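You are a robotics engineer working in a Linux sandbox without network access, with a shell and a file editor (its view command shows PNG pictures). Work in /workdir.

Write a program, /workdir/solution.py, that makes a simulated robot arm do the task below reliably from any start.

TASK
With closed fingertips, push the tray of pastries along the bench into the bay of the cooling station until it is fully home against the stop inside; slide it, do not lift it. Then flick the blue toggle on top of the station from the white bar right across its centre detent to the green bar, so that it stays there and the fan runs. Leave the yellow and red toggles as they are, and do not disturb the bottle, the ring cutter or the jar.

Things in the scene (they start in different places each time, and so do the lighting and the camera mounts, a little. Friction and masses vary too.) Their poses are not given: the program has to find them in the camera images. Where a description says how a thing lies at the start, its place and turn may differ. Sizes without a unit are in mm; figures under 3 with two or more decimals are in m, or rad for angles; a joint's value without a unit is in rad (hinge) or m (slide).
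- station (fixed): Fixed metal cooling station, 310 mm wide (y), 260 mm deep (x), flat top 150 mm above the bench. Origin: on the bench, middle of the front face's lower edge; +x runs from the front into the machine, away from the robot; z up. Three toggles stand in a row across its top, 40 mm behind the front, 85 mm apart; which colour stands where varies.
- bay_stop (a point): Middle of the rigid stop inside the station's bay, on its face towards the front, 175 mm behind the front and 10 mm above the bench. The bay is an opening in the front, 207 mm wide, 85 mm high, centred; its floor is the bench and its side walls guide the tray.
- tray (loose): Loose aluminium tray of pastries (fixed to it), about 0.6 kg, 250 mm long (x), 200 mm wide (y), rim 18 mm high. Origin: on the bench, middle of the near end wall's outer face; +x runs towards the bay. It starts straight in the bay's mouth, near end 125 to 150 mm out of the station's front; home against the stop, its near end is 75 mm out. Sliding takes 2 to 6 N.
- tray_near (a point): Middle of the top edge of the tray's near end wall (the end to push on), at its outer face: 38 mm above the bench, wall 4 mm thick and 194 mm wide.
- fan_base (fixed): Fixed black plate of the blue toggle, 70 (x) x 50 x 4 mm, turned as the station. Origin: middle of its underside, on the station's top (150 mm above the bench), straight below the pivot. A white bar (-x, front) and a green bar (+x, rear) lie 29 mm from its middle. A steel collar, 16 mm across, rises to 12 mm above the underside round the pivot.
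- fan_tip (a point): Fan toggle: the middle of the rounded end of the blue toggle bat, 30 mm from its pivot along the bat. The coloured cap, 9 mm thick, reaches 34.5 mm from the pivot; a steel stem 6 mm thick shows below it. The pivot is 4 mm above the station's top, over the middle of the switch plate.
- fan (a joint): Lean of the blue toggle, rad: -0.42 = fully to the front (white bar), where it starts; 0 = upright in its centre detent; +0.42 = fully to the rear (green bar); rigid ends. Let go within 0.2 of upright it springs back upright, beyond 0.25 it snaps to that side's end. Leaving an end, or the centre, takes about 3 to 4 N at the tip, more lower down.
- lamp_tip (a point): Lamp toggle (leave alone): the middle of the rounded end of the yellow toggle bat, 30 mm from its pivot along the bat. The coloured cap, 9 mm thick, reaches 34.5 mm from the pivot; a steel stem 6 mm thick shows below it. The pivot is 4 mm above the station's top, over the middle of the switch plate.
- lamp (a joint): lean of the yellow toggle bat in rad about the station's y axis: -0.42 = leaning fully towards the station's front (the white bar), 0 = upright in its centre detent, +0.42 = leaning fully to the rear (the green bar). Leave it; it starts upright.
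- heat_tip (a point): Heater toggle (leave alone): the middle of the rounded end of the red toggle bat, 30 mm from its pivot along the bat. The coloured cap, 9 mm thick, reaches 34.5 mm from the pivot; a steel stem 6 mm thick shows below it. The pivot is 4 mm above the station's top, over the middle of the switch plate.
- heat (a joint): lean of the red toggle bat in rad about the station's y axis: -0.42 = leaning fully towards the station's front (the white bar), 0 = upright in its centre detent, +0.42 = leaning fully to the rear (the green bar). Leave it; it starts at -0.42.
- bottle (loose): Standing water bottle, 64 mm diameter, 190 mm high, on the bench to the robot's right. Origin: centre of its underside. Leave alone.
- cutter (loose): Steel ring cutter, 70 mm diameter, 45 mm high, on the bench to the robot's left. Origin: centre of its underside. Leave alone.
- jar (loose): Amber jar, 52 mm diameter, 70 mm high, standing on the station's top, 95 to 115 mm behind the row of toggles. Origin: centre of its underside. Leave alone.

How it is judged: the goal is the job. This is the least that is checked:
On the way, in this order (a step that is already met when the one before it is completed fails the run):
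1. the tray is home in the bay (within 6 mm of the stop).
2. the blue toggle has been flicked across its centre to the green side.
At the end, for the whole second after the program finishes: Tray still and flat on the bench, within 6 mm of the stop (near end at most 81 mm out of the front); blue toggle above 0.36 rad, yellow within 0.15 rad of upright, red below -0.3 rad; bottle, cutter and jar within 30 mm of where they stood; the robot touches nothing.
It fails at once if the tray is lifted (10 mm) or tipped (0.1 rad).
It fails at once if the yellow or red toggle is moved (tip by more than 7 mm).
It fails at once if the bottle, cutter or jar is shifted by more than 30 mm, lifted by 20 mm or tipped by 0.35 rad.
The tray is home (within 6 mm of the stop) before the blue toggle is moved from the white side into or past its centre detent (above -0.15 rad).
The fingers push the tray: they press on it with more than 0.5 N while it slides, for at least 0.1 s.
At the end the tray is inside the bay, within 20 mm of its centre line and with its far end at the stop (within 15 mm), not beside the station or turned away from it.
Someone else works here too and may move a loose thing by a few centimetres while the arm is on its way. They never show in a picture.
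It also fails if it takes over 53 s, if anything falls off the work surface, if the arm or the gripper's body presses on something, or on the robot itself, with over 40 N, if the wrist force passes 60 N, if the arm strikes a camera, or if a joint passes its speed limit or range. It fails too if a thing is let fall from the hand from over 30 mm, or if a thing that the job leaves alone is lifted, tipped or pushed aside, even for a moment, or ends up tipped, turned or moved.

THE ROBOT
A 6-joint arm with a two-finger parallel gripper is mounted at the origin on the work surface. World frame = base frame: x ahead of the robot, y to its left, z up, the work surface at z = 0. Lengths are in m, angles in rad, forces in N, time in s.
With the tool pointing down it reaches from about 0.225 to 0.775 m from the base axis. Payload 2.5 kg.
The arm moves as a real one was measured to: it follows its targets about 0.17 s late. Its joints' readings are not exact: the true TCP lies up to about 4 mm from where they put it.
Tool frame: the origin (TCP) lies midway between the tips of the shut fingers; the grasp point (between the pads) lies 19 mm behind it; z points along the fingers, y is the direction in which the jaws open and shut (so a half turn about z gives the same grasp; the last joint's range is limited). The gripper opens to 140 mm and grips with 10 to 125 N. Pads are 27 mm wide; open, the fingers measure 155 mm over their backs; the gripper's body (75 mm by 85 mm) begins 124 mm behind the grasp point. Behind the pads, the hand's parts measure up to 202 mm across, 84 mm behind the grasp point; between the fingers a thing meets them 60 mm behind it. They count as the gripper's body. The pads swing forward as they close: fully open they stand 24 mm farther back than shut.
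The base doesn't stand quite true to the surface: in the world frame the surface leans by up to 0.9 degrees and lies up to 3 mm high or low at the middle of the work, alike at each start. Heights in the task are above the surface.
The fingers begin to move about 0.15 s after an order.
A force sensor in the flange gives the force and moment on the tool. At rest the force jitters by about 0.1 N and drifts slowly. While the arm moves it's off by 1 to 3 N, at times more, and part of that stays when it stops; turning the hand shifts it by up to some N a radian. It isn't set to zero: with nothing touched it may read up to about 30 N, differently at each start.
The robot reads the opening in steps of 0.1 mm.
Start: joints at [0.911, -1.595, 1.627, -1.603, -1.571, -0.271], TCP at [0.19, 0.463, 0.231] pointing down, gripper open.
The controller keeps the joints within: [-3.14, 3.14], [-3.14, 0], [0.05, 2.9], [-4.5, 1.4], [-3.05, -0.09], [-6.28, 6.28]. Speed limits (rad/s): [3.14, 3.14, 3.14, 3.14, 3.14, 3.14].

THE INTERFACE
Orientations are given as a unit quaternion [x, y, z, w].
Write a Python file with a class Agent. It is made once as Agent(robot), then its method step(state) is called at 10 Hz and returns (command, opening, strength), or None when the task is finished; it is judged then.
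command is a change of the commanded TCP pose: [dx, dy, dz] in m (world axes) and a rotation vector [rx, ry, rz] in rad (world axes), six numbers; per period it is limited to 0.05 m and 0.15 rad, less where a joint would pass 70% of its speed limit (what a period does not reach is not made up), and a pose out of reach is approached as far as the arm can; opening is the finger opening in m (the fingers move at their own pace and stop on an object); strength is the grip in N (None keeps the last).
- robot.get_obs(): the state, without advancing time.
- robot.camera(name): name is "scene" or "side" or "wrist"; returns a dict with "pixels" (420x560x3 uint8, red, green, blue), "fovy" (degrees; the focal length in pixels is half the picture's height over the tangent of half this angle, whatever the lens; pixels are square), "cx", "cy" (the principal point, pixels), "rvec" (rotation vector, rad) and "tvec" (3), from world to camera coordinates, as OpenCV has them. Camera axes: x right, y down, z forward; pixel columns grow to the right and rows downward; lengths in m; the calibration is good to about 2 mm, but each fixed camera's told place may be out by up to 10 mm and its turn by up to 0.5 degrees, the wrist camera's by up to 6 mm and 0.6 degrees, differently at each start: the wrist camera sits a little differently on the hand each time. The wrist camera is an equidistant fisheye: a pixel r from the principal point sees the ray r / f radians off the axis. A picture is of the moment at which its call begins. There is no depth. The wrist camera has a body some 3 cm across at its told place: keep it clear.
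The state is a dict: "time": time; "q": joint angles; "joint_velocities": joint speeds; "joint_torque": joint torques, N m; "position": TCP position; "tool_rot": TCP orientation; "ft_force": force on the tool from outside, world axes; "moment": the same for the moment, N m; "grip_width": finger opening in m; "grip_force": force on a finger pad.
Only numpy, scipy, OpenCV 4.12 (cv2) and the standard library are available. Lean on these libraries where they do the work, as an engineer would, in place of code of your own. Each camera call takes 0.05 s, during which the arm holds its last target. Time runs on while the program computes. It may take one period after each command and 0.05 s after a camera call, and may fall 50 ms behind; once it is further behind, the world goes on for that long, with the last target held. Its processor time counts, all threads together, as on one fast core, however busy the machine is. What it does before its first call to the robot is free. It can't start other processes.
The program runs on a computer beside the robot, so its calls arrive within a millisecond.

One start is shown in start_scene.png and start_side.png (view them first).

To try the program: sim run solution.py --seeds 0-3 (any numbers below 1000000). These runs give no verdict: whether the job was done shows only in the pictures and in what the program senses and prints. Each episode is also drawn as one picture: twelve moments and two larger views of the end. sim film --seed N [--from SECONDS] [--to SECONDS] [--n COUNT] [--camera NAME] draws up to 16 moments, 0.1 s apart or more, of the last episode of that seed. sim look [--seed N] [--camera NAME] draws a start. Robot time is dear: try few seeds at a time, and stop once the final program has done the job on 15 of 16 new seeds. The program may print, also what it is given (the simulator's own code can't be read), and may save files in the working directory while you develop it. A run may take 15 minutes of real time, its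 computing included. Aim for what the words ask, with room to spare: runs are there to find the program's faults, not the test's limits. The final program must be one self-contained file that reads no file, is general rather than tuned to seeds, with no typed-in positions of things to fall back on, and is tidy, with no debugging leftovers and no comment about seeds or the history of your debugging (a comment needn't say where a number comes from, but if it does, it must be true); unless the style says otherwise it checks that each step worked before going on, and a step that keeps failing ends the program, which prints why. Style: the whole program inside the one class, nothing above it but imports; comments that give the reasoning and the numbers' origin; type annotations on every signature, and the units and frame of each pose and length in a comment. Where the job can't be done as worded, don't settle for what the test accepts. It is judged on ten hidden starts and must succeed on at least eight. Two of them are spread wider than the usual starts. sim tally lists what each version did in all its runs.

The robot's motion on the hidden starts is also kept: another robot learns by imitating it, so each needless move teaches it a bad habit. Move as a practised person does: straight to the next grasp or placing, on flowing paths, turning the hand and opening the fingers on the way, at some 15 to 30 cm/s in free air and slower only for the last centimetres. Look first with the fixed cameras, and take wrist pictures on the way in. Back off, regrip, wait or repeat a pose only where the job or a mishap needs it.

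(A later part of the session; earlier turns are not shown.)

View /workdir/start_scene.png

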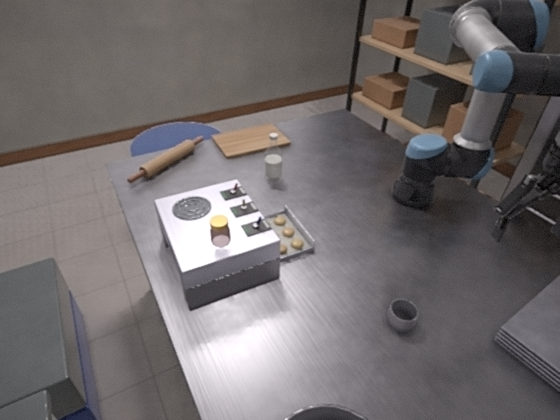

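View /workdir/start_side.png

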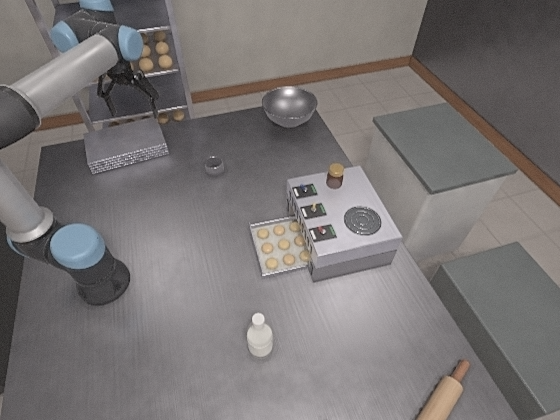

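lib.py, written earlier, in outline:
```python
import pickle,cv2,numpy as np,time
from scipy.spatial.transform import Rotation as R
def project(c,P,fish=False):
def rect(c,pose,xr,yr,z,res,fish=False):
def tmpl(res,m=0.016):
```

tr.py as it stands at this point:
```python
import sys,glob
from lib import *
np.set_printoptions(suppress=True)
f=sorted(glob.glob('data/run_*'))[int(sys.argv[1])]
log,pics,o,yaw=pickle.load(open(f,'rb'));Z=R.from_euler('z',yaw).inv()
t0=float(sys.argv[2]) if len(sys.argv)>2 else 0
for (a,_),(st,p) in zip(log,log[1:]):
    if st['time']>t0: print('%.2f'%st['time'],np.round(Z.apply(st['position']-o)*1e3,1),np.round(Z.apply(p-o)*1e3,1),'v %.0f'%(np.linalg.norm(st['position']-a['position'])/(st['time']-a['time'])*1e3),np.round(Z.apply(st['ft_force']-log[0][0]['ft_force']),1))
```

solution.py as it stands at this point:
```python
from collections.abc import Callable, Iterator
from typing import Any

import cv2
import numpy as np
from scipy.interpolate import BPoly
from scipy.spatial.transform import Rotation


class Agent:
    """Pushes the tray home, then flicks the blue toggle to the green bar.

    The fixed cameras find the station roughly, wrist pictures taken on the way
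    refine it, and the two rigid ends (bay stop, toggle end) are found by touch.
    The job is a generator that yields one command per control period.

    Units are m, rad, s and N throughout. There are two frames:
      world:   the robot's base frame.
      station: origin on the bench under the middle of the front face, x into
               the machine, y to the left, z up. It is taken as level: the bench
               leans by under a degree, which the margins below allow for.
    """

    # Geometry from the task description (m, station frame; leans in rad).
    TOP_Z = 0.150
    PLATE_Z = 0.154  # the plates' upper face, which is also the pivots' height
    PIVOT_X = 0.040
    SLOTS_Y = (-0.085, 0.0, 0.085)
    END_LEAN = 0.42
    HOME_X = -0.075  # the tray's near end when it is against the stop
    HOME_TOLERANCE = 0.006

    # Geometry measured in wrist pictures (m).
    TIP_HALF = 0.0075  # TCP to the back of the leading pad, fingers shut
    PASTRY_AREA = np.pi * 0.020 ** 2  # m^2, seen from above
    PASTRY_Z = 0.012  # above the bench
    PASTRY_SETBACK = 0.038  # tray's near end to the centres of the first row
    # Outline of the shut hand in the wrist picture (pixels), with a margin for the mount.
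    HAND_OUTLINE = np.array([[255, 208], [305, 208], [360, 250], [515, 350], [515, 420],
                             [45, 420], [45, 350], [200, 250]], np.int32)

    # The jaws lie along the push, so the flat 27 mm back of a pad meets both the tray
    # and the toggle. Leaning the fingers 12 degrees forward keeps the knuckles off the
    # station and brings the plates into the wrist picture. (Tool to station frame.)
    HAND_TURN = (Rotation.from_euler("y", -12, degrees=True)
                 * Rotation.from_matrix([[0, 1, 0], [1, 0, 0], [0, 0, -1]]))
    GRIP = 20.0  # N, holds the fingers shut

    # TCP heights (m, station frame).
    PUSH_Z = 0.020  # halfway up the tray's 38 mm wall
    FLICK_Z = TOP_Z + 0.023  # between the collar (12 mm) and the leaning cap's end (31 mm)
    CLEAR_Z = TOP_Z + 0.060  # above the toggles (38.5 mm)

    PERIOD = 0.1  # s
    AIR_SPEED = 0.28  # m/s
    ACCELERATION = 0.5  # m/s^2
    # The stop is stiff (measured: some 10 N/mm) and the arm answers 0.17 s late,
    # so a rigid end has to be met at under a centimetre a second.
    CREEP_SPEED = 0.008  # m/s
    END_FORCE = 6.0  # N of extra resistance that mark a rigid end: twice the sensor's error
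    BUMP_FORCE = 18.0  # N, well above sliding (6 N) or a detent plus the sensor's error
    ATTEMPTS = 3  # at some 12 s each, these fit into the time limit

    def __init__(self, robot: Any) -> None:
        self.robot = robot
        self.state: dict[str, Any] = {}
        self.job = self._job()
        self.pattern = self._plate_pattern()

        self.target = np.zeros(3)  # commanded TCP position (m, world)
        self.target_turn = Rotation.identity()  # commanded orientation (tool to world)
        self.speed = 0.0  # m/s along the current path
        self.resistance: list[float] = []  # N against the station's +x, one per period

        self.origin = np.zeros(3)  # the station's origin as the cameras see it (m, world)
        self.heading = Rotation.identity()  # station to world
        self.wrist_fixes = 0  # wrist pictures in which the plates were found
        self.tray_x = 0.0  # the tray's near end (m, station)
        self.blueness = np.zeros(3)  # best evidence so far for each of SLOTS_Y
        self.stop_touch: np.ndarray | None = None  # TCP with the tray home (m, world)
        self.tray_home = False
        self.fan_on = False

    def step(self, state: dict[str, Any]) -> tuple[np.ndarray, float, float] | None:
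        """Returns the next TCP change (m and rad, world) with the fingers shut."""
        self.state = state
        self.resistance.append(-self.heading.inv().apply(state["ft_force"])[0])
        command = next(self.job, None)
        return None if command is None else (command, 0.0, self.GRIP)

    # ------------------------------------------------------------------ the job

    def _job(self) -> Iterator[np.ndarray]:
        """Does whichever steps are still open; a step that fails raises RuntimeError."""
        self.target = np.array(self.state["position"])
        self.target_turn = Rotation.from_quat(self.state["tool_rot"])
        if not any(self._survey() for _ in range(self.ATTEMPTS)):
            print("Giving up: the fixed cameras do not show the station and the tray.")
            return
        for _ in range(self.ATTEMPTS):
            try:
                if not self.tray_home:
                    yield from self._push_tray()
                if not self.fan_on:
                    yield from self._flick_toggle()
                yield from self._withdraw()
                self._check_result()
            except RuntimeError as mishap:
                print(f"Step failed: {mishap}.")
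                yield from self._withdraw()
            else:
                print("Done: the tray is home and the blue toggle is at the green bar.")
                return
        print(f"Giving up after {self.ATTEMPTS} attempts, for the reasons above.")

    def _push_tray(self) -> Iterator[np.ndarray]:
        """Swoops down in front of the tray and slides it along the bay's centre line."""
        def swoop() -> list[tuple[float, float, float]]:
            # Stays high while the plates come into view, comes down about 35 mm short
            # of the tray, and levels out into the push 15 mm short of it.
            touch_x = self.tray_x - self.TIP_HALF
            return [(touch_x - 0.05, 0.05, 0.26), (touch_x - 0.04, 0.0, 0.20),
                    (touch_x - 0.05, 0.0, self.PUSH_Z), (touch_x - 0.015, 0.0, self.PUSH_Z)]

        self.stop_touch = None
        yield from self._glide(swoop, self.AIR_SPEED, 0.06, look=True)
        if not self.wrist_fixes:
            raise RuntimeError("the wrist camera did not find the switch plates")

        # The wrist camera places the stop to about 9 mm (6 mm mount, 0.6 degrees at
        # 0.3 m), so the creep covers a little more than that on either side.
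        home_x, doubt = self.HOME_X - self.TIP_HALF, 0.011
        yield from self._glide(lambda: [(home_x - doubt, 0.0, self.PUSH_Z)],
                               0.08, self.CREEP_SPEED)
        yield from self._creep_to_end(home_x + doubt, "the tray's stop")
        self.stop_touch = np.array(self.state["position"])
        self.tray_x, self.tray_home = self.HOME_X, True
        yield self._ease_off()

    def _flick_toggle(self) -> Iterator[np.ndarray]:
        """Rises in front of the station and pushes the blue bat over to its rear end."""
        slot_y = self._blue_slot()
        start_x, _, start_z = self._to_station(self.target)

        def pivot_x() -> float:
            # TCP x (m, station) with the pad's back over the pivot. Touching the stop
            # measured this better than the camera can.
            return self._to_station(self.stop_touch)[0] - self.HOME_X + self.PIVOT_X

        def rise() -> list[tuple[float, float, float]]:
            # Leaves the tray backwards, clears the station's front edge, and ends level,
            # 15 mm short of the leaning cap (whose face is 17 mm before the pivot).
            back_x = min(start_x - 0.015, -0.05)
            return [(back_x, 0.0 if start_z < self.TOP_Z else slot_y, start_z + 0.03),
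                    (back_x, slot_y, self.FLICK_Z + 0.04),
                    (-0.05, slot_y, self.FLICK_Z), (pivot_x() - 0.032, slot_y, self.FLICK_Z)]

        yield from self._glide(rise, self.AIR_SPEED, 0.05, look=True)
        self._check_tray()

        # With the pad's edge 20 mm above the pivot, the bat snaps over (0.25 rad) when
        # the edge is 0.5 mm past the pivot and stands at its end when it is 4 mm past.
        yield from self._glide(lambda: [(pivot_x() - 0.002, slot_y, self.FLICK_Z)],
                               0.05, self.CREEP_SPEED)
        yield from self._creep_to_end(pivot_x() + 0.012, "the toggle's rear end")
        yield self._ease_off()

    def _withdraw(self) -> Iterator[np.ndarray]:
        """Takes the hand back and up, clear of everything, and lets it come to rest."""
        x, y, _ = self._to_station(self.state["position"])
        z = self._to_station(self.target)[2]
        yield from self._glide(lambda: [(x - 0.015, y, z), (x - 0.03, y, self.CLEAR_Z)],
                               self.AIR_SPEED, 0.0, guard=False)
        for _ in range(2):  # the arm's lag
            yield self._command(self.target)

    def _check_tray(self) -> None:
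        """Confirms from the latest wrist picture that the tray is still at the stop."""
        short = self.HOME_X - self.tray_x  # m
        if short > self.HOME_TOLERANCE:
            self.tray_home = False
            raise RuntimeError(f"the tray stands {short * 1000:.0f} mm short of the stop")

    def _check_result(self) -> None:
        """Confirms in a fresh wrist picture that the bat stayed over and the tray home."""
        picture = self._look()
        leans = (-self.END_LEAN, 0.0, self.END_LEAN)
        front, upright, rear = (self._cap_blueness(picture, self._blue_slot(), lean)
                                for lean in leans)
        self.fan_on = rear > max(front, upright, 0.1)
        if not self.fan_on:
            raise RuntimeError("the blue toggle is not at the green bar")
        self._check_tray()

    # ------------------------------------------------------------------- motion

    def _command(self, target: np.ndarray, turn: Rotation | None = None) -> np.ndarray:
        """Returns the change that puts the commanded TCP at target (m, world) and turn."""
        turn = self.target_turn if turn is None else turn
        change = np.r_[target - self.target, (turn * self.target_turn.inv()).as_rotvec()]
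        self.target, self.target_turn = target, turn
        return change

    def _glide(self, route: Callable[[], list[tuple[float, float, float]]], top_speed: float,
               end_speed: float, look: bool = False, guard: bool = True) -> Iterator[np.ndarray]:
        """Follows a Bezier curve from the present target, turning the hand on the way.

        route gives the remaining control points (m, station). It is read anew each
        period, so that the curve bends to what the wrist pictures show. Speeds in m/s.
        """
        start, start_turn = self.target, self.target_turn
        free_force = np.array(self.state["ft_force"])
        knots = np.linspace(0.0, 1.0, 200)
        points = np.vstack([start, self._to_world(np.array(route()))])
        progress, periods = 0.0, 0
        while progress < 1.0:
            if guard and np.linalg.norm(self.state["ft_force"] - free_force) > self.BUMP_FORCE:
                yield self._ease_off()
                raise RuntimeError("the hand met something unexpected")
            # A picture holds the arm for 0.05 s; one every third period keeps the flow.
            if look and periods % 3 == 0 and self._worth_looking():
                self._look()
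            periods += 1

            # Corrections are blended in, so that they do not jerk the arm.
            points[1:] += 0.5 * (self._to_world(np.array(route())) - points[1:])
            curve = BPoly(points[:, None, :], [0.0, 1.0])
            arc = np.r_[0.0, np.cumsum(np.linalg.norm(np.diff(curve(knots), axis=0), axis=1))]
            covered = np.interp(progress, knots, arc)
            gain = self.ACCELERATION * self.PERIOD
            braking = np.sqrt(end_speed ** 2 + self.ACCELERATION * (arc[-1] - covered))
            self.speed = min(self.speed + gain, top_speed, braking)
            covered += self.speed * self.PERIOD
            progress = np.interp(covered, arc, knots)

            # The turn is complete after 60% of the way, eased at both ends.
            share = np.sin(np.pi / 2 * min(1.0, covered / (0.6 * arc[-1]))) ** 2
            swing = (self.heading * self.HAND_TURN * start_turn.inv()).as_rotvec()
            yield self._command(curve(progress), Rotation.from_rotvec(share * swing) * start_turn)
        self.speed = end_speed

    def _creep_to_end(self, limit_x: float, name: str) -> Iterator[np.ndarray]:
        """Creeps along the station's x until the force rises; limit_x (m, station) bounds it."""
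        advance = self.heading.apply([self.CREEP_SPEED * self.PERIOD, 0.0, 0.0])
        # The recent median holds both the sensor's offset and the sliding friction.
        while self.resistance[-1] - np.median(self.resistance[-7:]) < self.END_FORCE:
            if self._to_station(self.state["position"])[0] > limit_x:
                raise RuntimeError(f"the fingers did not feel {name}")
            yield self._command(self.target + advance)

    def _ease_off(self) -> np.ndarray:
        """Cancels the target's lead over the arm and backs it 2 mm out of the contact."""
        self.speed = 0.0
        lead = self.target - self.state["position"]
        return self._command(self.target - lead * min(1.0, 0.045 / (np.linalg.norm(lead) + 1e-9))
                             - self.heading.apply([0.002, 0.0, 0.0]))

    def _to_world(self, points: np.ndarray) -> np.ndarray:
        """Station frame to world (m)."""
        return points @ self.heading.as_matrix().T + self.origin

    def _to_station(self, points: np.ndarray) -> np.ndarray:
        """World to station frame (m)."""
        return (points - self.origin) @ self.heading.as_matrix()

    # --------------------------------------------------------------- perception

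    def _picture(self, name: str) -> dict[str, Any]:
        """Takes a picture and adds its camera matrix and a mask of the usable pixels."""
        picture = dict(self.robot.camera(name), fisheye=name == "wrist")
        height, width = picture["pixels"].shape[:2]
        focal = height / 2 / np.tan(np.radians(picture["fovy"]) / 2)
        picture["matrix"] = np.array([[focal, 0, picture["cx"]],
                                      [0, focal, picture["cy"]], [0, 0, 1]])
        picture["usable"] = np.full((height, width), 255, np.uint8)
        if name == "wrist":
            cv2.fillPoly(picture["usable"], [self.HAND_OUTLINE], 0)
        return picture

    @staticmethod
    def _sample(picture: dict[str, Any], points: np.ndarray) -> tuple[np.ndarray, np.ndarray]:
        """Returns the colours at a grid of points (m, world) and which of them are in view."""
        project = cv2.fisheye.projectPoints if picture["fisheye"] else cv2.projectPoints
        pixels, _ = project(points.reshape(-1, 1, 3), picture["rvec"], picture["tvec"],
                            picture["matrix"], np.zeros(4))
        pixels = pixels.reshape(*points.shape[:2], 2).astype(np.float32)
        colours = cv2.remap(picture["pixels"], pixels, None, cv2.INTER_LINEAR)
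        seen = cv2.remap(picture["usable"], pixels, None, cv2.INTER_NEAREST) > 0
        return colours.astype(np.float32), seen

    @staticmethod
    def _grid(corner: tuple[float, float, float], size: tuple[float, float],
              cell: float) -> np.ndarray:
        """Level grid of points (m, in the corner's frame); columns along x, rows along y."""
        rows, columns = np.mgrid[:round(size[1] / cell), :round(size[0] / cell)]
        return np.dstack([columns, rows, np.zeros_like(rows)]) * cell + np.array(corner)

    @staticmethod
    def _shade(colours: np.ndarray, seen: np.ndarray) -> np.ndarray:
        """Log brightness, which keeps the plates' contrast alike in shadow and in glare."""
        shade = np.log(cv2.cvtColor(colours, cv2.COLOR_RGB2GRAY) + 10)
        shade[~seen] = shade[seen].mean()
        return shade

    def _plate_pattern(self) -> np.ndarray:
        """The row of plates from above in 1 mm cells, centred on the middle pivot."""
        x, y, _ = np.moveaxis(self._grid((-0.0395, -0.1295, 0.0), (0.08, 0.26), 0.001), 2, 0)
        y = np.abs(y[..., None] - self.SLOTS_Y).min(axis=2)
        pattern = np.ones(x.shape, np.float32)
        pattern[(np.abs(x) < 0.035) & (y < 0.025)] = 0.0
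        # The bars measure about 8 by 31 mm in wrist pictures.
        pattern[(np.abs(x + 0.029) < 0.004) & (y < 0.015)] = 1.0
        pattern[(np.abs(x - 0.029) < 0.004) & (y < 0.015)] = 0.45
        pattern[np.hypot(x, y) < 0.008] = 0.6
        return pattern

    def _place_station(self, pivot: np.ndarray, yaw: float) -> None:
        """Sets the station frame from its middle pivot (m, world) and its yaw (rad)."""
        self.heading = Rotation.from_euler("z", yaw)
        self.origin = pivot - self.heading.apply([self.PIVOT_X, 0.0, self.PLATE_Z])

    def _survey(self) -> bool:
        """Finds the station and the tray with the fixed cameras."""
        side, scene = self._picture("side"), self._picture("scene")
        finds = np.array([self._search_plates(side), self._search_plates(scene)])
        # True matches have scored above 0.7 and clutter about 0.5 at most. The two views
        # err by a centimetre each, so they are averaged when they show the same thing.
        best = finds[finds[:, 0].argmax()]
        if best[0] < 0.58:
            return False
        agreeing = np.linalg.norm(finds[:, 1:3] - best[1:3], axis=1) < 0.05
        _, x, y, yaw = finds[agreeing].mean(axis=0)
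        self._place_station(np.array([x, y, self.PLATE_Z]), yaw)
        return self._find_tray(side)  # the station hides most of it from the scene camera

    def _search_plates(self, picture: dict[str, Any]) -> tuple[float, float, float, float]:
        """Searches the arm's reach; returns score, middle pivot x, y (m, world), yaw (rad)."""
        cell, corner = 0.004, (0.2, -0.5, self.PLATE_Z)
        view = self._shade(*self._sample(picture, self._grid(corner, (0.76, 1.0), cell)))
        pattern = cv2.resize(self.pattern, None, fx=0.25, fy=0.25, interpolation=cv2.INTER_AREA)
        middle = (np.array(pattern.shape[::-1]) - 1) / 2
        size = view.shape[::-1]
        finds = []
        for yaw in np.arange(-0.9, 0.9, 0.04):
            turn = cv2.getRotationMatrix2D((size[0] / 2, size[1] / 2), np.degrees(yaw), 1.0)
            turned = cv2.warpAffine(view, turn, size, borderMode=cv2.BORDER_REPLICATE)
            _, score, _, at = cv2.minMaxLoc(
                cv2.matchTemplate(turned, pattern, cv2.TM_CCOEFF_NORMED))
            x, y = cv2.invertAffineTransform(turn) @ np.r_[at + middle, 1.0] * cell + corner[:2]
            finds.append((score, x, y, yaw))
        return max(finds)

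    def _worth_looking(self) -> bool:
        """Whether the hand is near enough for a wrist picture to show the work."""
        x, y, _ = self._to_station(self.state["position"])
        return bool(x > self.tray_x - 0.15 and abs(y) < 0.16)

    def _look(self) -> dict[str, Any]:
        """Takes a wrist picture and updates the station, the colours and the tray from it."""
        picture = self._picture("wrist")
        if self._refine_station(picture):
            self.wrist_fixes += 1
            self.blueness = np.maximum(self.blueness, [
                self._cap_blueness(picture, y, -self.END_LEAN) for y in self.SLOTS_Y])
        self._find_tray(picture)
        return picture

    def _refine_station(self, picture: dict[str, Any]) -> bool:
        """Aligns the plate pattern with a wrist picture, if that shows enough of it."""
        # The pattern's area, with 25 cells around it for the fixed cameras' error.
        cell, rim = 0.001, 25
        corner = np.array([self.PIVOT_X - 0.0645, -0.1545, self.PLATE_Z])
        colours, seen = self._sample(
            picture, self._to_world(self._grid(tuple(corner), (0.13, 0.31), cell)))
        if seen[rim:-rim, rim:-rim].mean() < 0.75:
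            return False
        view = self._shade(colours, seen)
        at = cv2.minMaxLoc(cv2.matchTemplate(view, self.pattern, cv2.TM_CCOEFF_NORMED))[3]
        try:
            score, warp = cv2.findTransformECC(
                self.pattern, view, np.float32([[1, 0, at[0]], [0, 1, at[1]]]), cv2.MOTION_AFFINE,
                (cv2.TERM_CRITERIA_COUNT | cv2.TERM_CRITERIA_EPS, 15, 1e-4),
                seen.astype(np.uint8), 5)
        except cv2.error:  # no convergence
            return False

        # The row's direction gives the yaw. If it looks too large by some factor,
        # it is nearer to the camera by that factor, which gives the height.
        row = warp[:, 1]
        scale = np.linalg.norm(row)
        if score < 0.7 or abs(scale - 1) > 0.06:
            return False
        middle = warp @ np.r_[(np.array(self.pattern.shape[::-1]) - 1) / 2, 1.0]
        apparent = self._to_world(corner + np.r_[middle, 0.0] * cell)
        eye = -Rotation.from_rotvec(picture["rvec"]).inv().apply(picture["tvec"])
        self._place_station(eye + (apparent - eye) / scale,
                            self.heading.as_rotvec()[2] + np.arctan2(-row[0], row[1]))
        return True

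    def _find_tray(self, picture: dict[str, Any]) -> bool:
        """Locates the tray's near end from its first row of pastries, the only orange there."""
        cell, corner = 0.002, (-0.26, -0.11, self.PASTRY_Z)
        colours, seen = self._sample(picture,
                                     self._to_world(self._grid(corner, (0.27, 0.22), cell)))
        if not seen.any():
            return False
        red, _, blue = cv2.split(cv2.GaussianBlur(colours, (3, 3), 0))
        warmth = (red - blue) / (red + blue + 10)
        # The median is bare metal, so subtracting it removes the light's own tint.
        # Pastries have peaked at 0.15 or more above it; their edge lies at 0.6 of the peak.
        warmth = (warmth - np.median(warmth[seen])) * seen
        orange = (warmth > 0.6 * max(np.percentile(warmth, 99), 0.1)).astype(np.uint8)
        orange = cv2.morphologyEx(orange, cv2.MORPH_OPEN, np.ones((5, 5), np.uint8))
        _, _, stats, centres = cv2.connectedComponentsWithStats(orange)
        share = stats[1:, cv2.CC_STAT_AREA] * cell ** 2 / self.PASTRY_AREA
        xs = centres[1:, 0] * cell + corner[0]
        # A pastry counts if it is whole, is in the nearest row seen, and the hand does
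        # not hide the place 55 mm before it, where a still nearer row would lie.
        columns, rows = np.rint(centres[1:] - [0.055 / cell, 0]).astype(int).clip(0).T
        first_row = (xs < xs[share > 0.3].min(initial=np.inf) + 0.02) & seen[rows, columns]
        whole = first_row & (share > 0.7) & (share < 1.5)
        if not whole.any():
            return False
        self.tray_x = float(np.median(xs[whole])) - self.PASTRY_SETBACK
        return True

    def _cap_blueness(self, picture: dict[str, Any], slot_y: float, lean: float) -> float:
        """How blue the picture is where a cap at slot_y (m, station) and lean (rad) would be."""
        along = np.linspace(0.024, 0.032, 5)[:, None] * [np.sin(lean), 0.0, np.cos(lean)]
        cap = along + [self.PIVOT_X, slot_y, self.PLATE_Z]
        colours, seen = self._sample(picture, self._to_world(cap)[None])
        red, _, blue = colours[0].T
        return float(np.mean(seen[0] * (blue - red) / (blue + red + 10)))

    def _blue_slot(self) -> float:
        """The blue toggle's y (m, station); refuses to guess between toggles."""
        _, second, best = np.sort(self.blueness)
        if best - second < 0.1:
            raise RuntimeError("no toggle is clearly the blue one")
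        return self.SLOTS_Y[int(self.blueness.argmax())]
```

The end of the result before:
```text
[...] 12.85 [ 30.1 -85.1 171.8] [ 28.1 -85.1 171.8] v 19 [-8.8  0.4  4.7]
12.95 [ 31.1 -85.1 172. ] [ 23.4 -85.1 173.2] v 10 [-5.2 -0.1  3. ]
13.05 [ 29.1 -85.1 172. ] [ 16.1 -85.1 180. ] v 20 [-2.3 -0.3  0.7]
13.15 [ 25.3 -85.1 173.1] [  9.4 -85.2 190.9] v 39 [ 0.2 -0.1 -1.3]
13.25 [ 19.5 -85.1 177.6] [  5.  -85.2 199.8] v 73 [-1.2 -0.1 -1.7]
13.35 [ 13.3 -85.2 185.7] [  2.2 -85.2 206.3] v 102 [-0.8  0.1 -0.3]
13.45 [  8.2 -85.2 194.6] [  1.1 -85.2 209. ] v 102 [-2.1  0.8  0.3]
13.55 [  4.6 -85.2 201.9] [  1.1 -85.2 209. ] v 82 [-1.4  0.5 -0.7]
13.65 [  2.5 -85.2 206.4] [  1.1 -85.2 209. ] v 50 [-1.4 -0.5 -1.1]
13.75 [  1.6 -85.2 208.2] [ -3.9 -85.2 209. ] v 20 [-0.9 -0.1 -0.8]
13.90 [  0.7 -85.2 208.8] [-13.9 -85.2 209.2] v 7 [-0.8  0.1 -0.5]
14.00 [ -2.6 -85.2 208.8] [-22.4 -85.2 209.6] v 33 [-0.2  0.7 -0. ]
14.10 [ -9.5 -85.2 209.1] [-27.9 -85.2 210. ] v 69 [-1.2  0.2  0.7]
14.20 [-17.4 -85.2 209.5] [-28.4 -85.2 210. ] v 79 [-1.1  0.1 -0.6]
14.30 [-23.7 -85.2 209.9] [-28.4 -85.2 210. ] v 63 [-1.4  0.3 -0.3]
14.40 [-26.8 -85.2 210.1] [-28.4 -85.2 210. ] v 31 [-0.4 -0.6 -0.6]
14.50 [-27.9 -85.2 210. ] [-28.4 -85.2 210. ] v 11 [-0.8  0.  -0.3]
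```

```bash
cd /workdir; cat > v6.py <<'E'
import sys,glob
from lib import *
from solution import Agent
f=sorted(glob.glob('data/run_*'))[int(sys.argv[1])]
log,pics,o,yaw=pickle.load(open(f,'rb'))
w=[]
for i,(n,t,p,_,_) in enumerate(pics):
    if n!='wrist': continue
    im=p['pixels'][...,::-1].copy(); cv2.polylines(im,[Agent.HAND_OUTLINE],True,(0,255,0),1)
    oo,yy=(pics[i+1][3:] if i+1<len(pics) else (o,yaw))
    P=np.array([[.04+.03*np.sin(l),y,.154+.03*np.cos(l)] for y in (-.085,0,.085) for l in (-.42,0,.42)])
    for u in project(p,R.from_euler('z',yy).apply(P)+oo,True): cv2.circle(im,tuple(np.rint(u).astype(int).tolist()),1,(255,0,255),-1)
    cv2.putText(im,'%.2f'%t,(5,20),0,.6,(0,255,255),1); w.append(im)
w=w[:12]+[w[0]*0]*(12-len(w))
cv2.imwrite('m.png',np.vstack([np.hstack(w[3*i:3*i+3]) for i in range(4)]))
E
python v6.py -1
```

View /workdir/m.png

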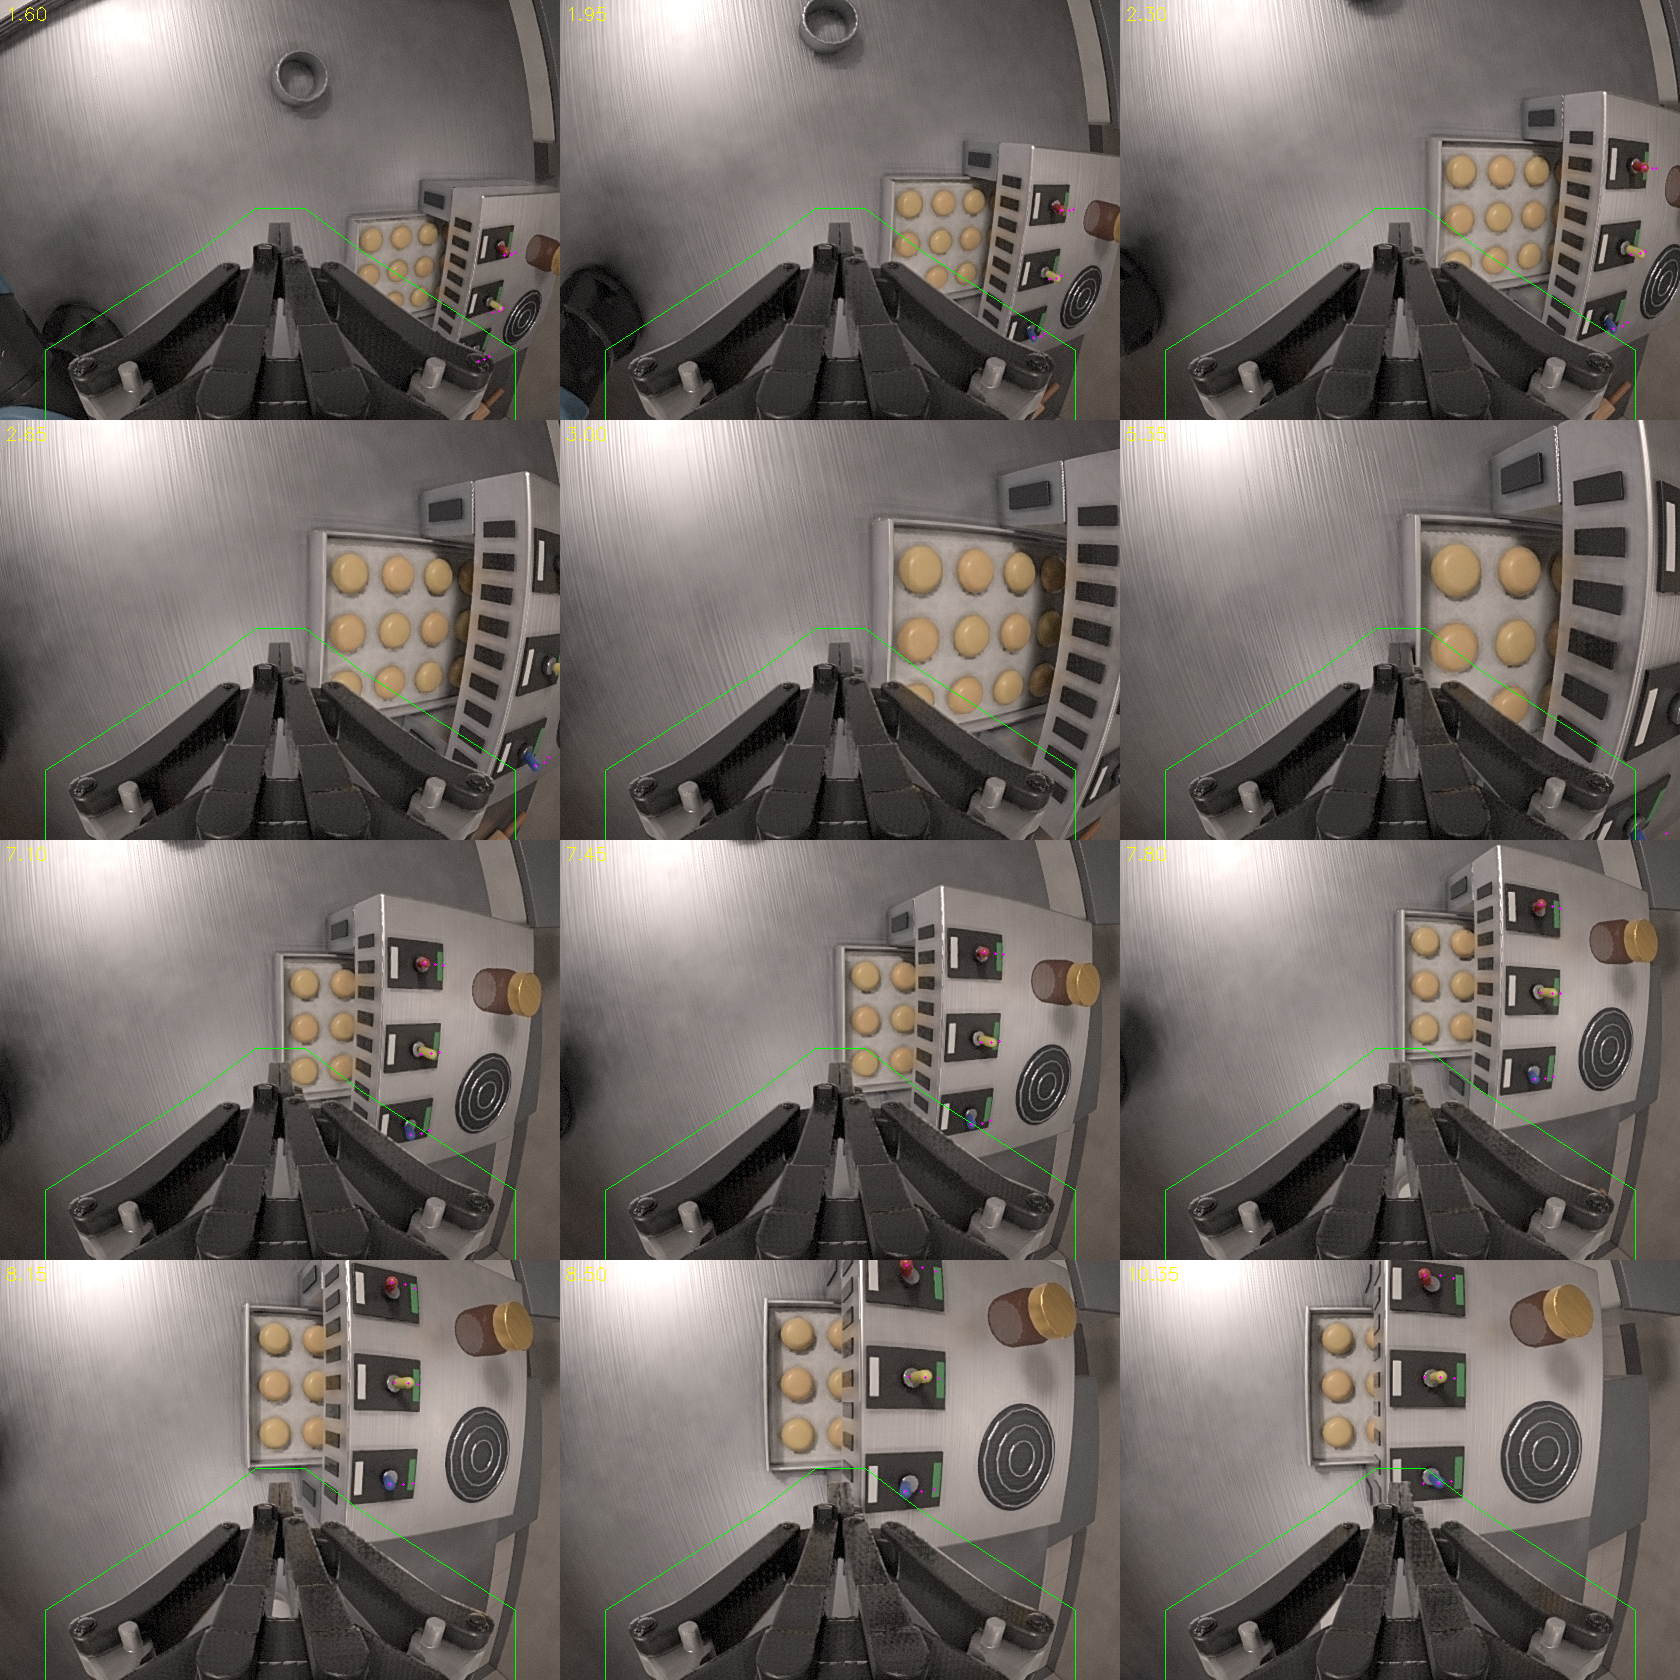

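```bash
cd /workdir; python - <<'E'
s=open('solution.py').read()
def rep(a,b):
    global s
    assert s.count(a)==1,a
    s=s.replace(a,b)
def between(a,b,new):
    global s
    i=s.index(a); j=s.index(b,i); s=s[:i]+new+s[j:]
rep('''[[255, 208], [305, 208], [360, 250], [515, 350], [515, 420],
                             [45, 420], [45, 350], [200, 250]]''','''[[258, 212], [302, 212], [310, 245], [345, 250], [505, 350],
                             [505, 420], [55, 420], [55, 350], [215, 250], [250, 235]]''')
rep('''        self.wrist_fixes = 0  # wrist pictures in which the plates were found
''','''        # From each good wrist picture: middle pivot x, y, z (m, world), yaw (rad), weight.
        self.fixes: list[np.ndarray] = []
''')
rep("if not self.wrist_fixes:","if not self.fixes:")
rep("            self.wrist_fixes += 1\n","")
rep('''        self.resistance: list''','''        self.idle_force = np.zeros(3)  # the sensor's reading with nothing touched (N, world)
        self.resistance: list''')
rep('''        if not any(self._survey()''','''        self.idle_force = np.array(self.state["ft_force"])
        if not any(self._survey()''')
between('''                yield from self._withdraw()
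                self._check_result()''','''        print(f"Giving up after''','''            except RuntimeError as mishap:
                print(f"Step failed: {mishap}.")
                yield self._ease_off()
            yield from self._withdraw()
            if self._inspect():
                print("Done: the tray is home and the blue toggle is at the green bar.")
                return
''')
rep('''self._creep_to_end(home_x + doubt, "the tray's stop")''','''self._creep_to_end(home_x - 2 * doubt, home_x + doubt, "the tray's stop")''')
rep('''        slot_y = self._blue_slot()
        start_x, _, start_z =''','''        second, best = np.sort(self.blueness)[1:]
        if best - second < self.CLEARLY_BLUE:
            raise RuntimeError("no toggle is clearly the blue one")
        slot_y = self.SLOTS_Y[self.blueness.argmax()]
        start_x, start_y, start_z =''')
rep("(back_x, 0.0 if start_z < self.TOP_Z else slot_y, start_z + 0.03)","(back_x, start_y, min(start_z + 0.03, self.CLEAR_Z))")
rep('''        self._check_tray()

        # With the pad's edge 20 mm above the pivot, the bat snaps over (0.25 rad) when
        # the edge is 0.5 mm past the pivot and stands at its end when it is 4 mm past.
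''','''        if not self._tray_still_home():
            raise RuntimeError("the tray has to be home before the fan is switched on")

        # With the pad's edge 20 mm above the pivot, the bat snaps over (0.25 rad) when
        # the edge is 0.5 mm past the pivot and stands at its end when it is 4 mm past.
        # The centre detent (some 7 N at this height) feels like an end too, but it
        # lies 4.5 mm before the pivot, so only what comes after the pivot counts.
''')
rep("self._creep_to_end(pivot_x() + 0.012,","self._creep_to_end(pivot_x(), pivot_x() + 0.012,")
rep("self.AIR_SPEED, 0.0, guard=False)","self.AIR_SPEED, 0.0)")
between("    def _check_tray(","    # ------------------------------------------------------------------- motion",'''    def _tray_still_home(self) -> bool:
        """Reopens the push if the latest wrist picture shows the tray short of the stop."""
        short = self.HOME_X - self.tray_x  # m
        if short > self.HOME_TOLERANCE:
            print(f"The tray stands {short * 1000:.0f} mm short of the stop.")
            self.tray_home = False
        return self.tray_home

    def _inspect(self) -> bool:
        """Whether a fresh wrist picture shows the blue bat at its rear end and the tray home."""
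        picture = self._look()
        slot_y = self.SLOTS_Y[self.blueness.argmax()]
        front, upright, rear = (self._cap_blueness(picture, slot_y, lean)
                                for lean in (-self.END_LEAN, 0.0, self.END_LEAN))
        self.fan_on = rear > max(front, upright, self.CLEARLY_BLUE)
        if not self.fan_on:
            print("The blue toggle is not at the green bar.")
        return self._tray_still_home() and self.fan_on

''')
rep("look: bool = False, guard: bool = True)","look: bool = False)")
rep('''        free_force = np.array(self.state["ft_force"])
''','')
rep('''            if guard and np.linalg.norm(self.state["ft_force"] - free_force) > self.BUMP_FORCE:
                yield self._ease_off()
                raise RuntimeError("the hand met something unexpected")
''','''            # A move that starts from a contact needs the arm's lag to get free of it.
            if periods >= 3 and self._bumped():
                raise RuntimeError("the hand met something unexpected")
''')
between("    def _creep_to_end(","    def _ease_off",'''    def _creep_to_end(self, from_x: float, to_x: float, name: str) -> Iterator[np.ndarray]:
        """Creeps forward to a rigid end expected between two TCP x values (m, station)."""
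        advance = self.heading.apply([self.CREEP_SPEED * self.PERIOD, 0.0, 0.0])
        while True:
            x = self._to_station(self.state["position"])[0]
            # The recent median holds both the sensor's offset and the sliding friction.
            rise = self.resistance[-1] - np.median(self.resistance[-7:])
            if x > from_x and rise > self.END_FORCE:
                return
            if x > to_x or self._bumped():
                raise RuntimeError(f"the fingers did not find {name} where expected")
            yield self._command(self.target + advance)

    def _bumped(self) -> bool:
        """Whether the force on the hand is more than the job itself explains."""
        return bool(np.linalg.norm(self.state["ft_force"] - self.idle_force) > self.BUMP_FORCE)

''')
rep("BUMP_FORCE = 18.0","BUMP_FORCE = 22.0")
rep('''        self._place_station(eye + (apparent - eye) / scale,
                            self.heading.as_rotvec()[2] + np.arctan2(-row[0], row[1]))
''','''        sight = (apparent - eye) / scale
        yaw = self.heading.as_rotvec()[2] + np.arctan2(-row[0], row[1])

        # Slanting views were some 3 mm off and steep ones 1 mm, so the steep ones count most.
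        self.fixes.append(np.r_[eye + sight, yaw, (sight[2] / np.linalg.norm(sight)) ** 6])
        fixes = np.array(self.fixes)
        mean = np.average(fixes[:, :4], axis=0, weights=fixes[:, 4])
        self._place_station(mean[:3], mean[3])
''')
rep('''        colours, seen = self._sample(picture, self._to_world(cap)[None])
''','''        colours, _ = self._sample(picture, self._to_world(cap)[None])
''')
rep("seen[0] * (blue - red)","(blue - red)")
s=s[:s.index("\n    def _blue_slot")]
rep("    ATTEMPTS = 3","    CLEARLY_BLUE = 0.1  # the blue cap has measured about 0.3, grey and black about 0\n    ATTEMPTS = 3")
open('solution.py','w').write(s)
w=open('wrap.txt').read()
w=w.replace("s.wrist_fixes","len(s.fixes)").replace("_check_result","_inspect").replace("try: super()","try: return super()").replace("s._blue_slot()","s.SLOTS_Y[s.blueness.argmax()]")
w=w.replace("'org',np.round(s.origin*1e3,1),'yaw %.3f tray","np.round(s.fixes[-1]*1e3,1).tolist() if len(s.fixes)>k else '','yaw %.3f tray")
open('wrap.txt','w').write(w)
E
cat solution.py wrap.txt > dbg.py; sim run dbg.py --seeds 0-3; python tr.py -4 5
```

```text
seed 0: ran (11.22 s, 0.07 s of it while the program computed)
  peaks (forces smoothed over 0.04 s; joint_speed as a share of its limit): {'wrist_N': 17.79, 'joint_speed': 0.31}
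  printed:
    survey [572.5 -19.    0. ] yaw -0.180 tray -129.2
    look t=1.67 tcp [-276.  157.  227.] fix 0  yaw -0.180 tray -128.8 [0. 0. 0.] cpu 0.015
    look t=2.02 tcp [-236.   84.  207.] fix 1 [617.1, -22.8, 150.8, -187.6, 50.9] yaw -0.188 tray -130.9 [0.28 0.   0.  ] cpu 0.016
    look t=2.37 tcp [-198.   33.  154.] fix 1 [617.0, -22.3, 152.7, -185.4, 41.5] yaw -0.187 tray -129.7 [0.32 0.   0.  ] cpu 0.016
    look t=2.72 tcp [-179.    7.   87.] fix 1 [619.3, -22.9, 153.6, -195.0, 12.1] yaw -0.188 tray -129.1 [0.34 0.   0.  ] cpu 0.024
    look t=3.07 tcp [-165.    1.   37.] fix 0  yaw -0.188 tray -128.7 [0.34 0.   0.  ] cpu 0.010
    ease t=5.52 [-83.1   0.4  20. ] stop err -0.6
    look t=5.62 tcp [-83.   0.  20.] fix 0  yaw -0.188 tray -73.6 [0.34 0.   0.  ] cpu 0.009
    look t=5.97 tcp [-88.  -2.  30.] fix 0  yaw -0.188 tray -73.8 [0.34 0.   0.  ] cpu 0.010
    look t=6.32 tcp [-92. -21.  77.] fix 1 [617.9, -22.5, 154.5, -189.5, 51.5] yaw -0.188 tray -74.8 [0.34 0.   0.  ] cpu 0.013
    look t=6.67 tcp [-78. -57. 142.] fix 1 [616.6, -22.1, 155.4, -188.8, 233.4] yaw -0.189 tray -75.4 [0.34 0.   0.  ] cpu 0.017
    look t=7.02 tcp [-39. -81. 173.] fix 1 [616.7, -22.1, 155.3, -191.4, 483.6] yaw -0.190 tray -75.1 [0.34 0.   0.  ] cpu 0.017
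    ease t=8.97 [ 37.5 -85.  172.8] past pivot 5.0
    look t=9.87 tcp [  9. -85. 209.] fix 1 [616.2, -21.9, 156.0, -192.6, 791.1] yaw -0.191 tray -75.1 [0.34 0.   0.  ] cpu 0.015
    leans [-0.05, 0.18, 0.29]
    Done: the tray is home and the blue toggle is at the green bar.
seed 1: ran (11.56 s, 0.06 s of it while the program computed)
  peaks (forces smoothed over 0.04 s; joint_speed as a share of its limit): {'wrist_N': 24.66, 'joint_speed': 0.46}
  printed:
    survey [553.9 143.6   0. ] yaw 0.180 tray -148.0
    look t=1.66 tcp [-209.   83.  207.] fix 1 [583.9, 152.2, 149.8, 183.3, 68.1] yaw 0.183 tray -143.8 [0.   0.   0.25] cpu 0.021
    look t=2.01 tcp [-196.   28.  146.] fix 1 [583.0, 152.5, 151.9, 183.5, 37.9] yaw 0.183 tray -142.8 [0.   0.   0.29] cpu 0.018
    look t=2.36 tcp [-188.    5.   78.] fix 0  yaw 0.183 tray -142.2 [0.   0.   0.29] cpu 0.010
    look t=2.71 tcp [-176.    0.   32.] fix 0  yaw 0.183 tray -142.1 [0.   0.   0.29] cpu 0.011
    ease t=5.96 [-78.4   0.2  19.9] stop err 4.1
    look t=6.06 tcp [-78.   0.  20.] fix 0  yaw 0.183 tray -75.0 [0.   0.   0.29] cpu 0.007
    look t=6.41 tcp [-83.   2.  30.] fix 0  yaw 0.183 tray -75.0 [0.   0.   0.29] cpu 0.007
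    look t=6.76 tcp [-87.  21.  78.] fix 0  yaw 0.183 tray -75.8 [0.   0.   0.29] cpu 0.008
    look t=7.11 tcp [-75.  57. 144.] fix 0  yaw 0.183 tray -76.6 [0.   0.   0.29] cpu 0.009
    look t=7.46 tcp [-36.  81. 174.] fix 0  yaw 0.183 tray -79.5 [0.   0.   0.29] cpu 0.008
    ease t=9.31 [ 40.   85.  172.8] past pivot 3.4
    look t=10.21 tcp [ 11.  85. 209.] fix 0  yaw 0.183 tray -77.4 [0.   0.   0.29] cpu 0.010
    leans [-0.03, 0.22, 0.27]
    Done: the tray is home and the blue toggle is at the green bar.
seed 2: ran (10.87 s, 0.07 s of it while the program computed)
  peaks (forces smoothed over 0.04 s; joint_speed as a share of its limit): {'wrist_N': 18.73, 'joint_speed': 0.29}
  printed:
    survey [599.5  33.2   0. ] yaw -0.160 tray -128.7
    look t=1.67 tcp [-264.  143.  225.] fix 1 [630.6, 8.6, 151.9, -171.5, 39.8] yaw -0.171 tray -134.5 [0.   0.27 0.  ] cpu 0.015
    look t=2.02 tcp [-223.   74.  194.] fix 1 [634.6, 7.3, 149.4, -168.7, 50.6] yaw -0.170 tray -135.6 [0.   0.31 0.  ] cpu 0.019
    look t=2.37 tcp [-194.   23.  132.] fix 1 [632.4, 8.9, 152.0, -173.2, 30.1] yaw -0.171 tray -134.9 [0.   0.34 0.  ] cpu 0.028
    look t=2.72 tcp [-179.    4.   68.] fix 0  yaw -0.171 tray -135.0 [0.   0.34 0.  ] cpu 0.009
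    ease t=5.37 [-83.9  -0.   19.9] stop err -1.4
    look t=5.47 tcp [-84.  -0.  20.] fix 0  yaw -0.171 tray -74.4 [0.   0.34 0.  ] cpu 0.008
    look t=5.82 tcp [-89.  -0.  30.] fix 0  yaw -0.171 tray -74.7 [0.   0.34 0.  ] cpu 0.009
    look t=6.17 tcp [-92.  -0.  82.] fix 0  yaw -0.171 tray -73.9 [0.   0.34 0.  ] cpu 0.009
    look t=6.52 tcp [-74.   0. 152.] fix 0  yaw -0.171 tray -73.8 [0.   0.34 0.  ] cpu 0.011
    look t=6.87 tcp [-30.  -0. 175.] fix 0  yaw -0.171 tray -73.8 [0.   0.34 0.  ] cpu 0.010
    ease t=8.62 [ 34.4   0.  172.7] past pivot 3.3
    look t=9.52 tcp [  5.   0. 209.] fix 0  yaw -0.171 tray -74.0 [0.   0.34 0.  ] cpu 0.008
    leans [-0.08, 0.02, 0.28]
    Done: the tray is home and the blue toggle is at the green bar.
seed 3: ran (14.96 s, 0.06 s of it while the program computed)
  peaks (forces smoothed over 0.04 s; joint_speed as a share of its limit): {'wrist_N': 20.24, 'joint_speed': 0.39}
  printed:
    survey [587.   48.2   0. ] yaw 0.020 tray -148.1
    look t=1.66 tcp [-255.  143.  222.] fix 0  yaw 0.020 tray -148.1 [0. 0. 0.] cpu 0.015
    look t=2.01 tcp [-224.   72.  190.] fix 0  yaw 0.020 tray -155.1 [0. 0. 0.] cpu 0.020
    look t=2.36 tcp [-207.   22.  129.] fix 0  yaw 0.020 tray -154.0 [0. 0. 0.] cpu 0.017
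    look t=2.71 tcp [-197.    4.   66.] fix 0  yaw 0.020 tray -154.1 [0. 0. 0.] cpu 0.010
    Step failed: the wrist camera did not find the switch plates.
    ease t=3.06 [-183.9    0.2   26.4] stop err -101.4
    look t=4.66 tcp [-205.    1.  208.] fix 1 [621.1, 51.6, 154.6, 34.5, 97.5] yaw 0.035 tray -147.7 [0.   0.   0.32] cpu 0.016
    The blue toggle is not at the green bar.
    The tray stands 73 mm short of the stop.
    leans [0.32, 0.0, -0.04]
    look t=4.66 tcp [-205.    1.  208.] fix 1 [621.1, 51.6, 154.6, 34.8, 97.9] yaw 0.035 tray -147.6 [0.   0.   0.32] cpu 0.017
    look t=5.06 tcp [-204.    9.  216.] fix 1 [620.9, 51.8, 154.6, 34.2, 105.2] yaw 0.035 tray -147.8 [0.   0.   0.34] cpu 0.015
    look t=5.41 tcp [-200.   16.  187.] fix 0  yaw 0.035 tray -147.7 [0.   0.   0.34] cpu 0.017
    look t=5.76 tcp [-195.    6.  111.] fix 0  yaw 0.035 tray -147.3 [0.   0.   0.34] cpu 0.017
    look t=6.11 tcp [-187.    1.   51.] fix 0  yaw 0.035 tray -147.2 [0.   0.   0.34] cpu 0.008
    ease t=9.16 [-80.7   0.1  19.9] stop err 1.8
    look t=9.26 tcp [-81.   0.  20.] fix 0  yaw 0.035 tray -73.8 [0.   0.   0.34] cpu 0.009
    look t=9.61 tcp [-86.   2.  30.] fix 0  yaw 0.035 tray -73.9 [0.   0.   0.34] cpu 0.011
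    look t=9.96 tcp [-89.  21.  78.] fix 0  yaw 0.035 tray -74.2 [0.   0.   0.34] cpu 0.009
    look t=10.31 tcp [-77.  57. 144.] fix 0  yaw 0.035 tray -74.4 [0.   0.   0.34] cpu 0.007
    look t=10.66 tcp [-37.  81. 174.] fix 0  yaw 0.035 tray -77.8 [0.   0.   0.34] cpu 0.011
    ease t=12.71 [ 39.2  85.  172.7] past pivot 4.9
    look t=13.61 tcp [ 10.  85. 209.] fix 0  yaw 0.035 tray -74.8 [0.   0.   0.34] cpu 0.009
    leans [-0.06, 0.13, 0.29]
    Done: the tray is home and the blue toggle is at the green bar.
seed 0 drawn, picture: /workdir/pics/film_26_0.png
seed 1 drawn, picture: /workdir/pics/film_26_1.png
seed 2 drawn, picture: /workdir/pics/film_26_2.png
seed 3 drawn, picture: /workdir/pics/film_26_3.png
4 run
5.02 [-85.9  -0.9  16.5] [-83.8  -0.9  16.5] v 8 [-3.9 -0.3  1.3]
5.12 [-85.1  -0.9  16.5] [-83.   -0.8  16.5] v 8 [-4.  -0.3  1.5]
5.22 [-84.3  -0.9  16.5] [-82.2  -0.8  16.5] v 8 [-3.7 -0.7  2.1]
5.32 [-83.5  -0.8  16.5] [-81.4  -0.8  16.5] v 8 [-3.7 -0.4  1.3]
5.42 [-82.9  -0.7  16.4] [-80.6  -0.8  16.5] v 6 [-8.8  1.7  6.3]
5.52 [-82.2  -0.5  16.4] [-84.2  -0.5  16.4] v 7 [-10.6   2.    8.3]
5.62 [-82.   -0.5  16.4] [-86.   -1.   21.1] v 2 [-14.1   2.1  12.2]
5.77 [-83.6  -0.6  16.8] [-88.3  -3.4  30.5] v 11 [-1.  -0.2 -1.2]
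5.87 [-85.3  -1.   19.7] [-90.4  -8.4  44.5] v 34 [-0.6  0.1 -1. ]
5.97 [-87.3  -2.7  26.6] [-91.6 -16.1  62.9] v 74 [-0.5  0.1 -0.4]
6.12 [-89.6  -7.6  41.4] [-91.3 -26.7  85.5] v 105 [-1.5  0.8 -2. ]
6.22 [-90.6 -13.1  55. ] [-88.8 -39.4 110.3] v 147 [-1.1 -1.1 -1.4]
6.32 [-90.5 -21.8  74.1] [-83.5 -52.3 133.5] v 211 [-2.3 -0.3 -0.5]
6.47 [-88.2 -36.2 103.4] [-74.8 -64.3 152.7] v 218 [-2.7  0.  -1.1]
6.57 [-84.7 -46.2 121.9] [-61.9 -74.6 166.4] v 214 [-2.6 -0.8 -1.5]
6.67 [-77.7 -57.5 141. ] [-45.8 -81.3 173.2] v 233 [-1.   0.3 -0.5]
6.82 [-64.3 -71.1 161.2] [-30.  -84.2 174. ] v 185 [-2.  -0.2 -0.9]
6.92 [-52.6 -77.3 168.7] [-16.7 -85.1 173. ] v 151 [-3.  -0.2  0.7]
7.02 [-38.5 -81.6 172.4] [ -6.2 -85.2 172.4] v 152 [-1.7 -0.4 -0.2]
7.17 [-21.1 -84.5 173. ] [  0.9 -85.2 172.3] v 118 [-1.5  0.8  0.8]
7.27 [-11.9 -85.  172.7] [  5.9 -85.1 172.3] v 92 [-2.   0.6 -0.6]
7.37 [ -3.9 -85.1 172.4] [ 10.9 -85.1 172.3] v 80 [-1.4  0.3 -0.4]
7.47 [  2.4 -85.2 172.3] [ 15.9 -85.1 172.4] v 63 [-1.2 -0.1 -0.8]
7.57 [  7.9 -85.2 172.3] [ 20.9 -85.1 172.4] v 54 [-1.4  0.5 -0.5]
7.67 [ 13.  -85.1 172.4] [ 25.9 -85.1 172.4] v 51 [-1.7  0.6 -1.3]
7.77 [ 18.  -85.1 172.4] [ 30.9 -85.1 172.5] v 50 [-8.1  0.5  2.5]
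7.87 [ 22.9 -85.1 172.5] [ 31.7 -85.1 172.5] v 50 [-2.2  0.1  0.7]
7.97 [ 27.7 -85.1 172.5] [ 32.5 -85.1 172.5] v 48 [-1.5 -0.3 -0.5]
8.07 [ 30.  -85.1 172.4] [ 33.3 -85.1 172.5] v 23 [-7.9  0.4  4.8]
8.17 [ 31.7 -85.1 172.6] [ 34.1 -85.1 172.5] v 17 [-3.8  0.1  2.3]
8.27 [ 32.8 -85.1 172.5] [ 34.9 -85.1 172.5] v 11 [-1.9  0.2 -0.1]
8.37 [ 33.6 -85.1 172.5] [ 35.7 -85.1 172.5] v 9 [-1.7 -0.6 -0.2]
8.47 [ 34.4 -85.1 172.5] [ 36.5 -85.1 172.5] v 8 [-2.  -0.3  0.1]
8.57 [ 35.2 -85.1 172.5] [ 37.3 -85.1 172.5] v 8 [-1.5  0.2 -0.1]
8.67 [ 36.  -85.1 172.5] [ 38.1 -85.1 172.5] v 8 [-1.9 -0.5 -0.5]
8.77 [ 36.8 -85.1 172.5] [ 38.9 -85.1 172.5] v 8 [-1.6  0.  -0.6]
8.87 [ 37.4 -85.1 172.3] [ 39.7 -85.1 172.5] v 6 [-5.3  0.1  0.4]
8.97 [ 37.9 -85.1 172.2] [ 35.9 -85.1 172.2] v 5 [-9.3 -0.4  2.5]
9.07 [ 38.1 -85.1 172.1] [ 31.2 -85.1 173.5] v 2 [-10.7  -0.6   3.3]
9.17 [ 36.8 -85.1 172.4] [ 23.7 -85.1 180.1] v 14 [-1.2 -0.1 -0.1]
9.27 [ 33.  -85.1 173.4] [ 16.7 -85.1 190.9] v 39 [-0.2  0.2 -0.3]
9.37 [ 27.2 -85.1 177.8] [ 12.2 -85.1 200. ] v 73 [-0.2  0.3 -1.9]
9.47 [ 20.8 -85.1 185.8] [  9.3 -85.1 206.5] v 103 [-0.5 -0.7 -0.9]
9.57 [ 15.5 -85.1 194.7] [  8.1 -85.1 209.5] v 103 [-1.2 -0.2 -0.3]
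9.67 [ 11.8 -85.2 202.1] [  8.1 -85.1 209.5] v 83 [-1.5 -1.2  0.3]
9.77 [  9.6 -85.1 206.8] [  8.1 -85.1 209.5] v 52 [-1.8 -0.2 -0.1]
9.87 [  8.6 -85.1 208.7] [  8.1 -85.1 209.5] v 21 [-1.1 -0.2 -0.7]
```

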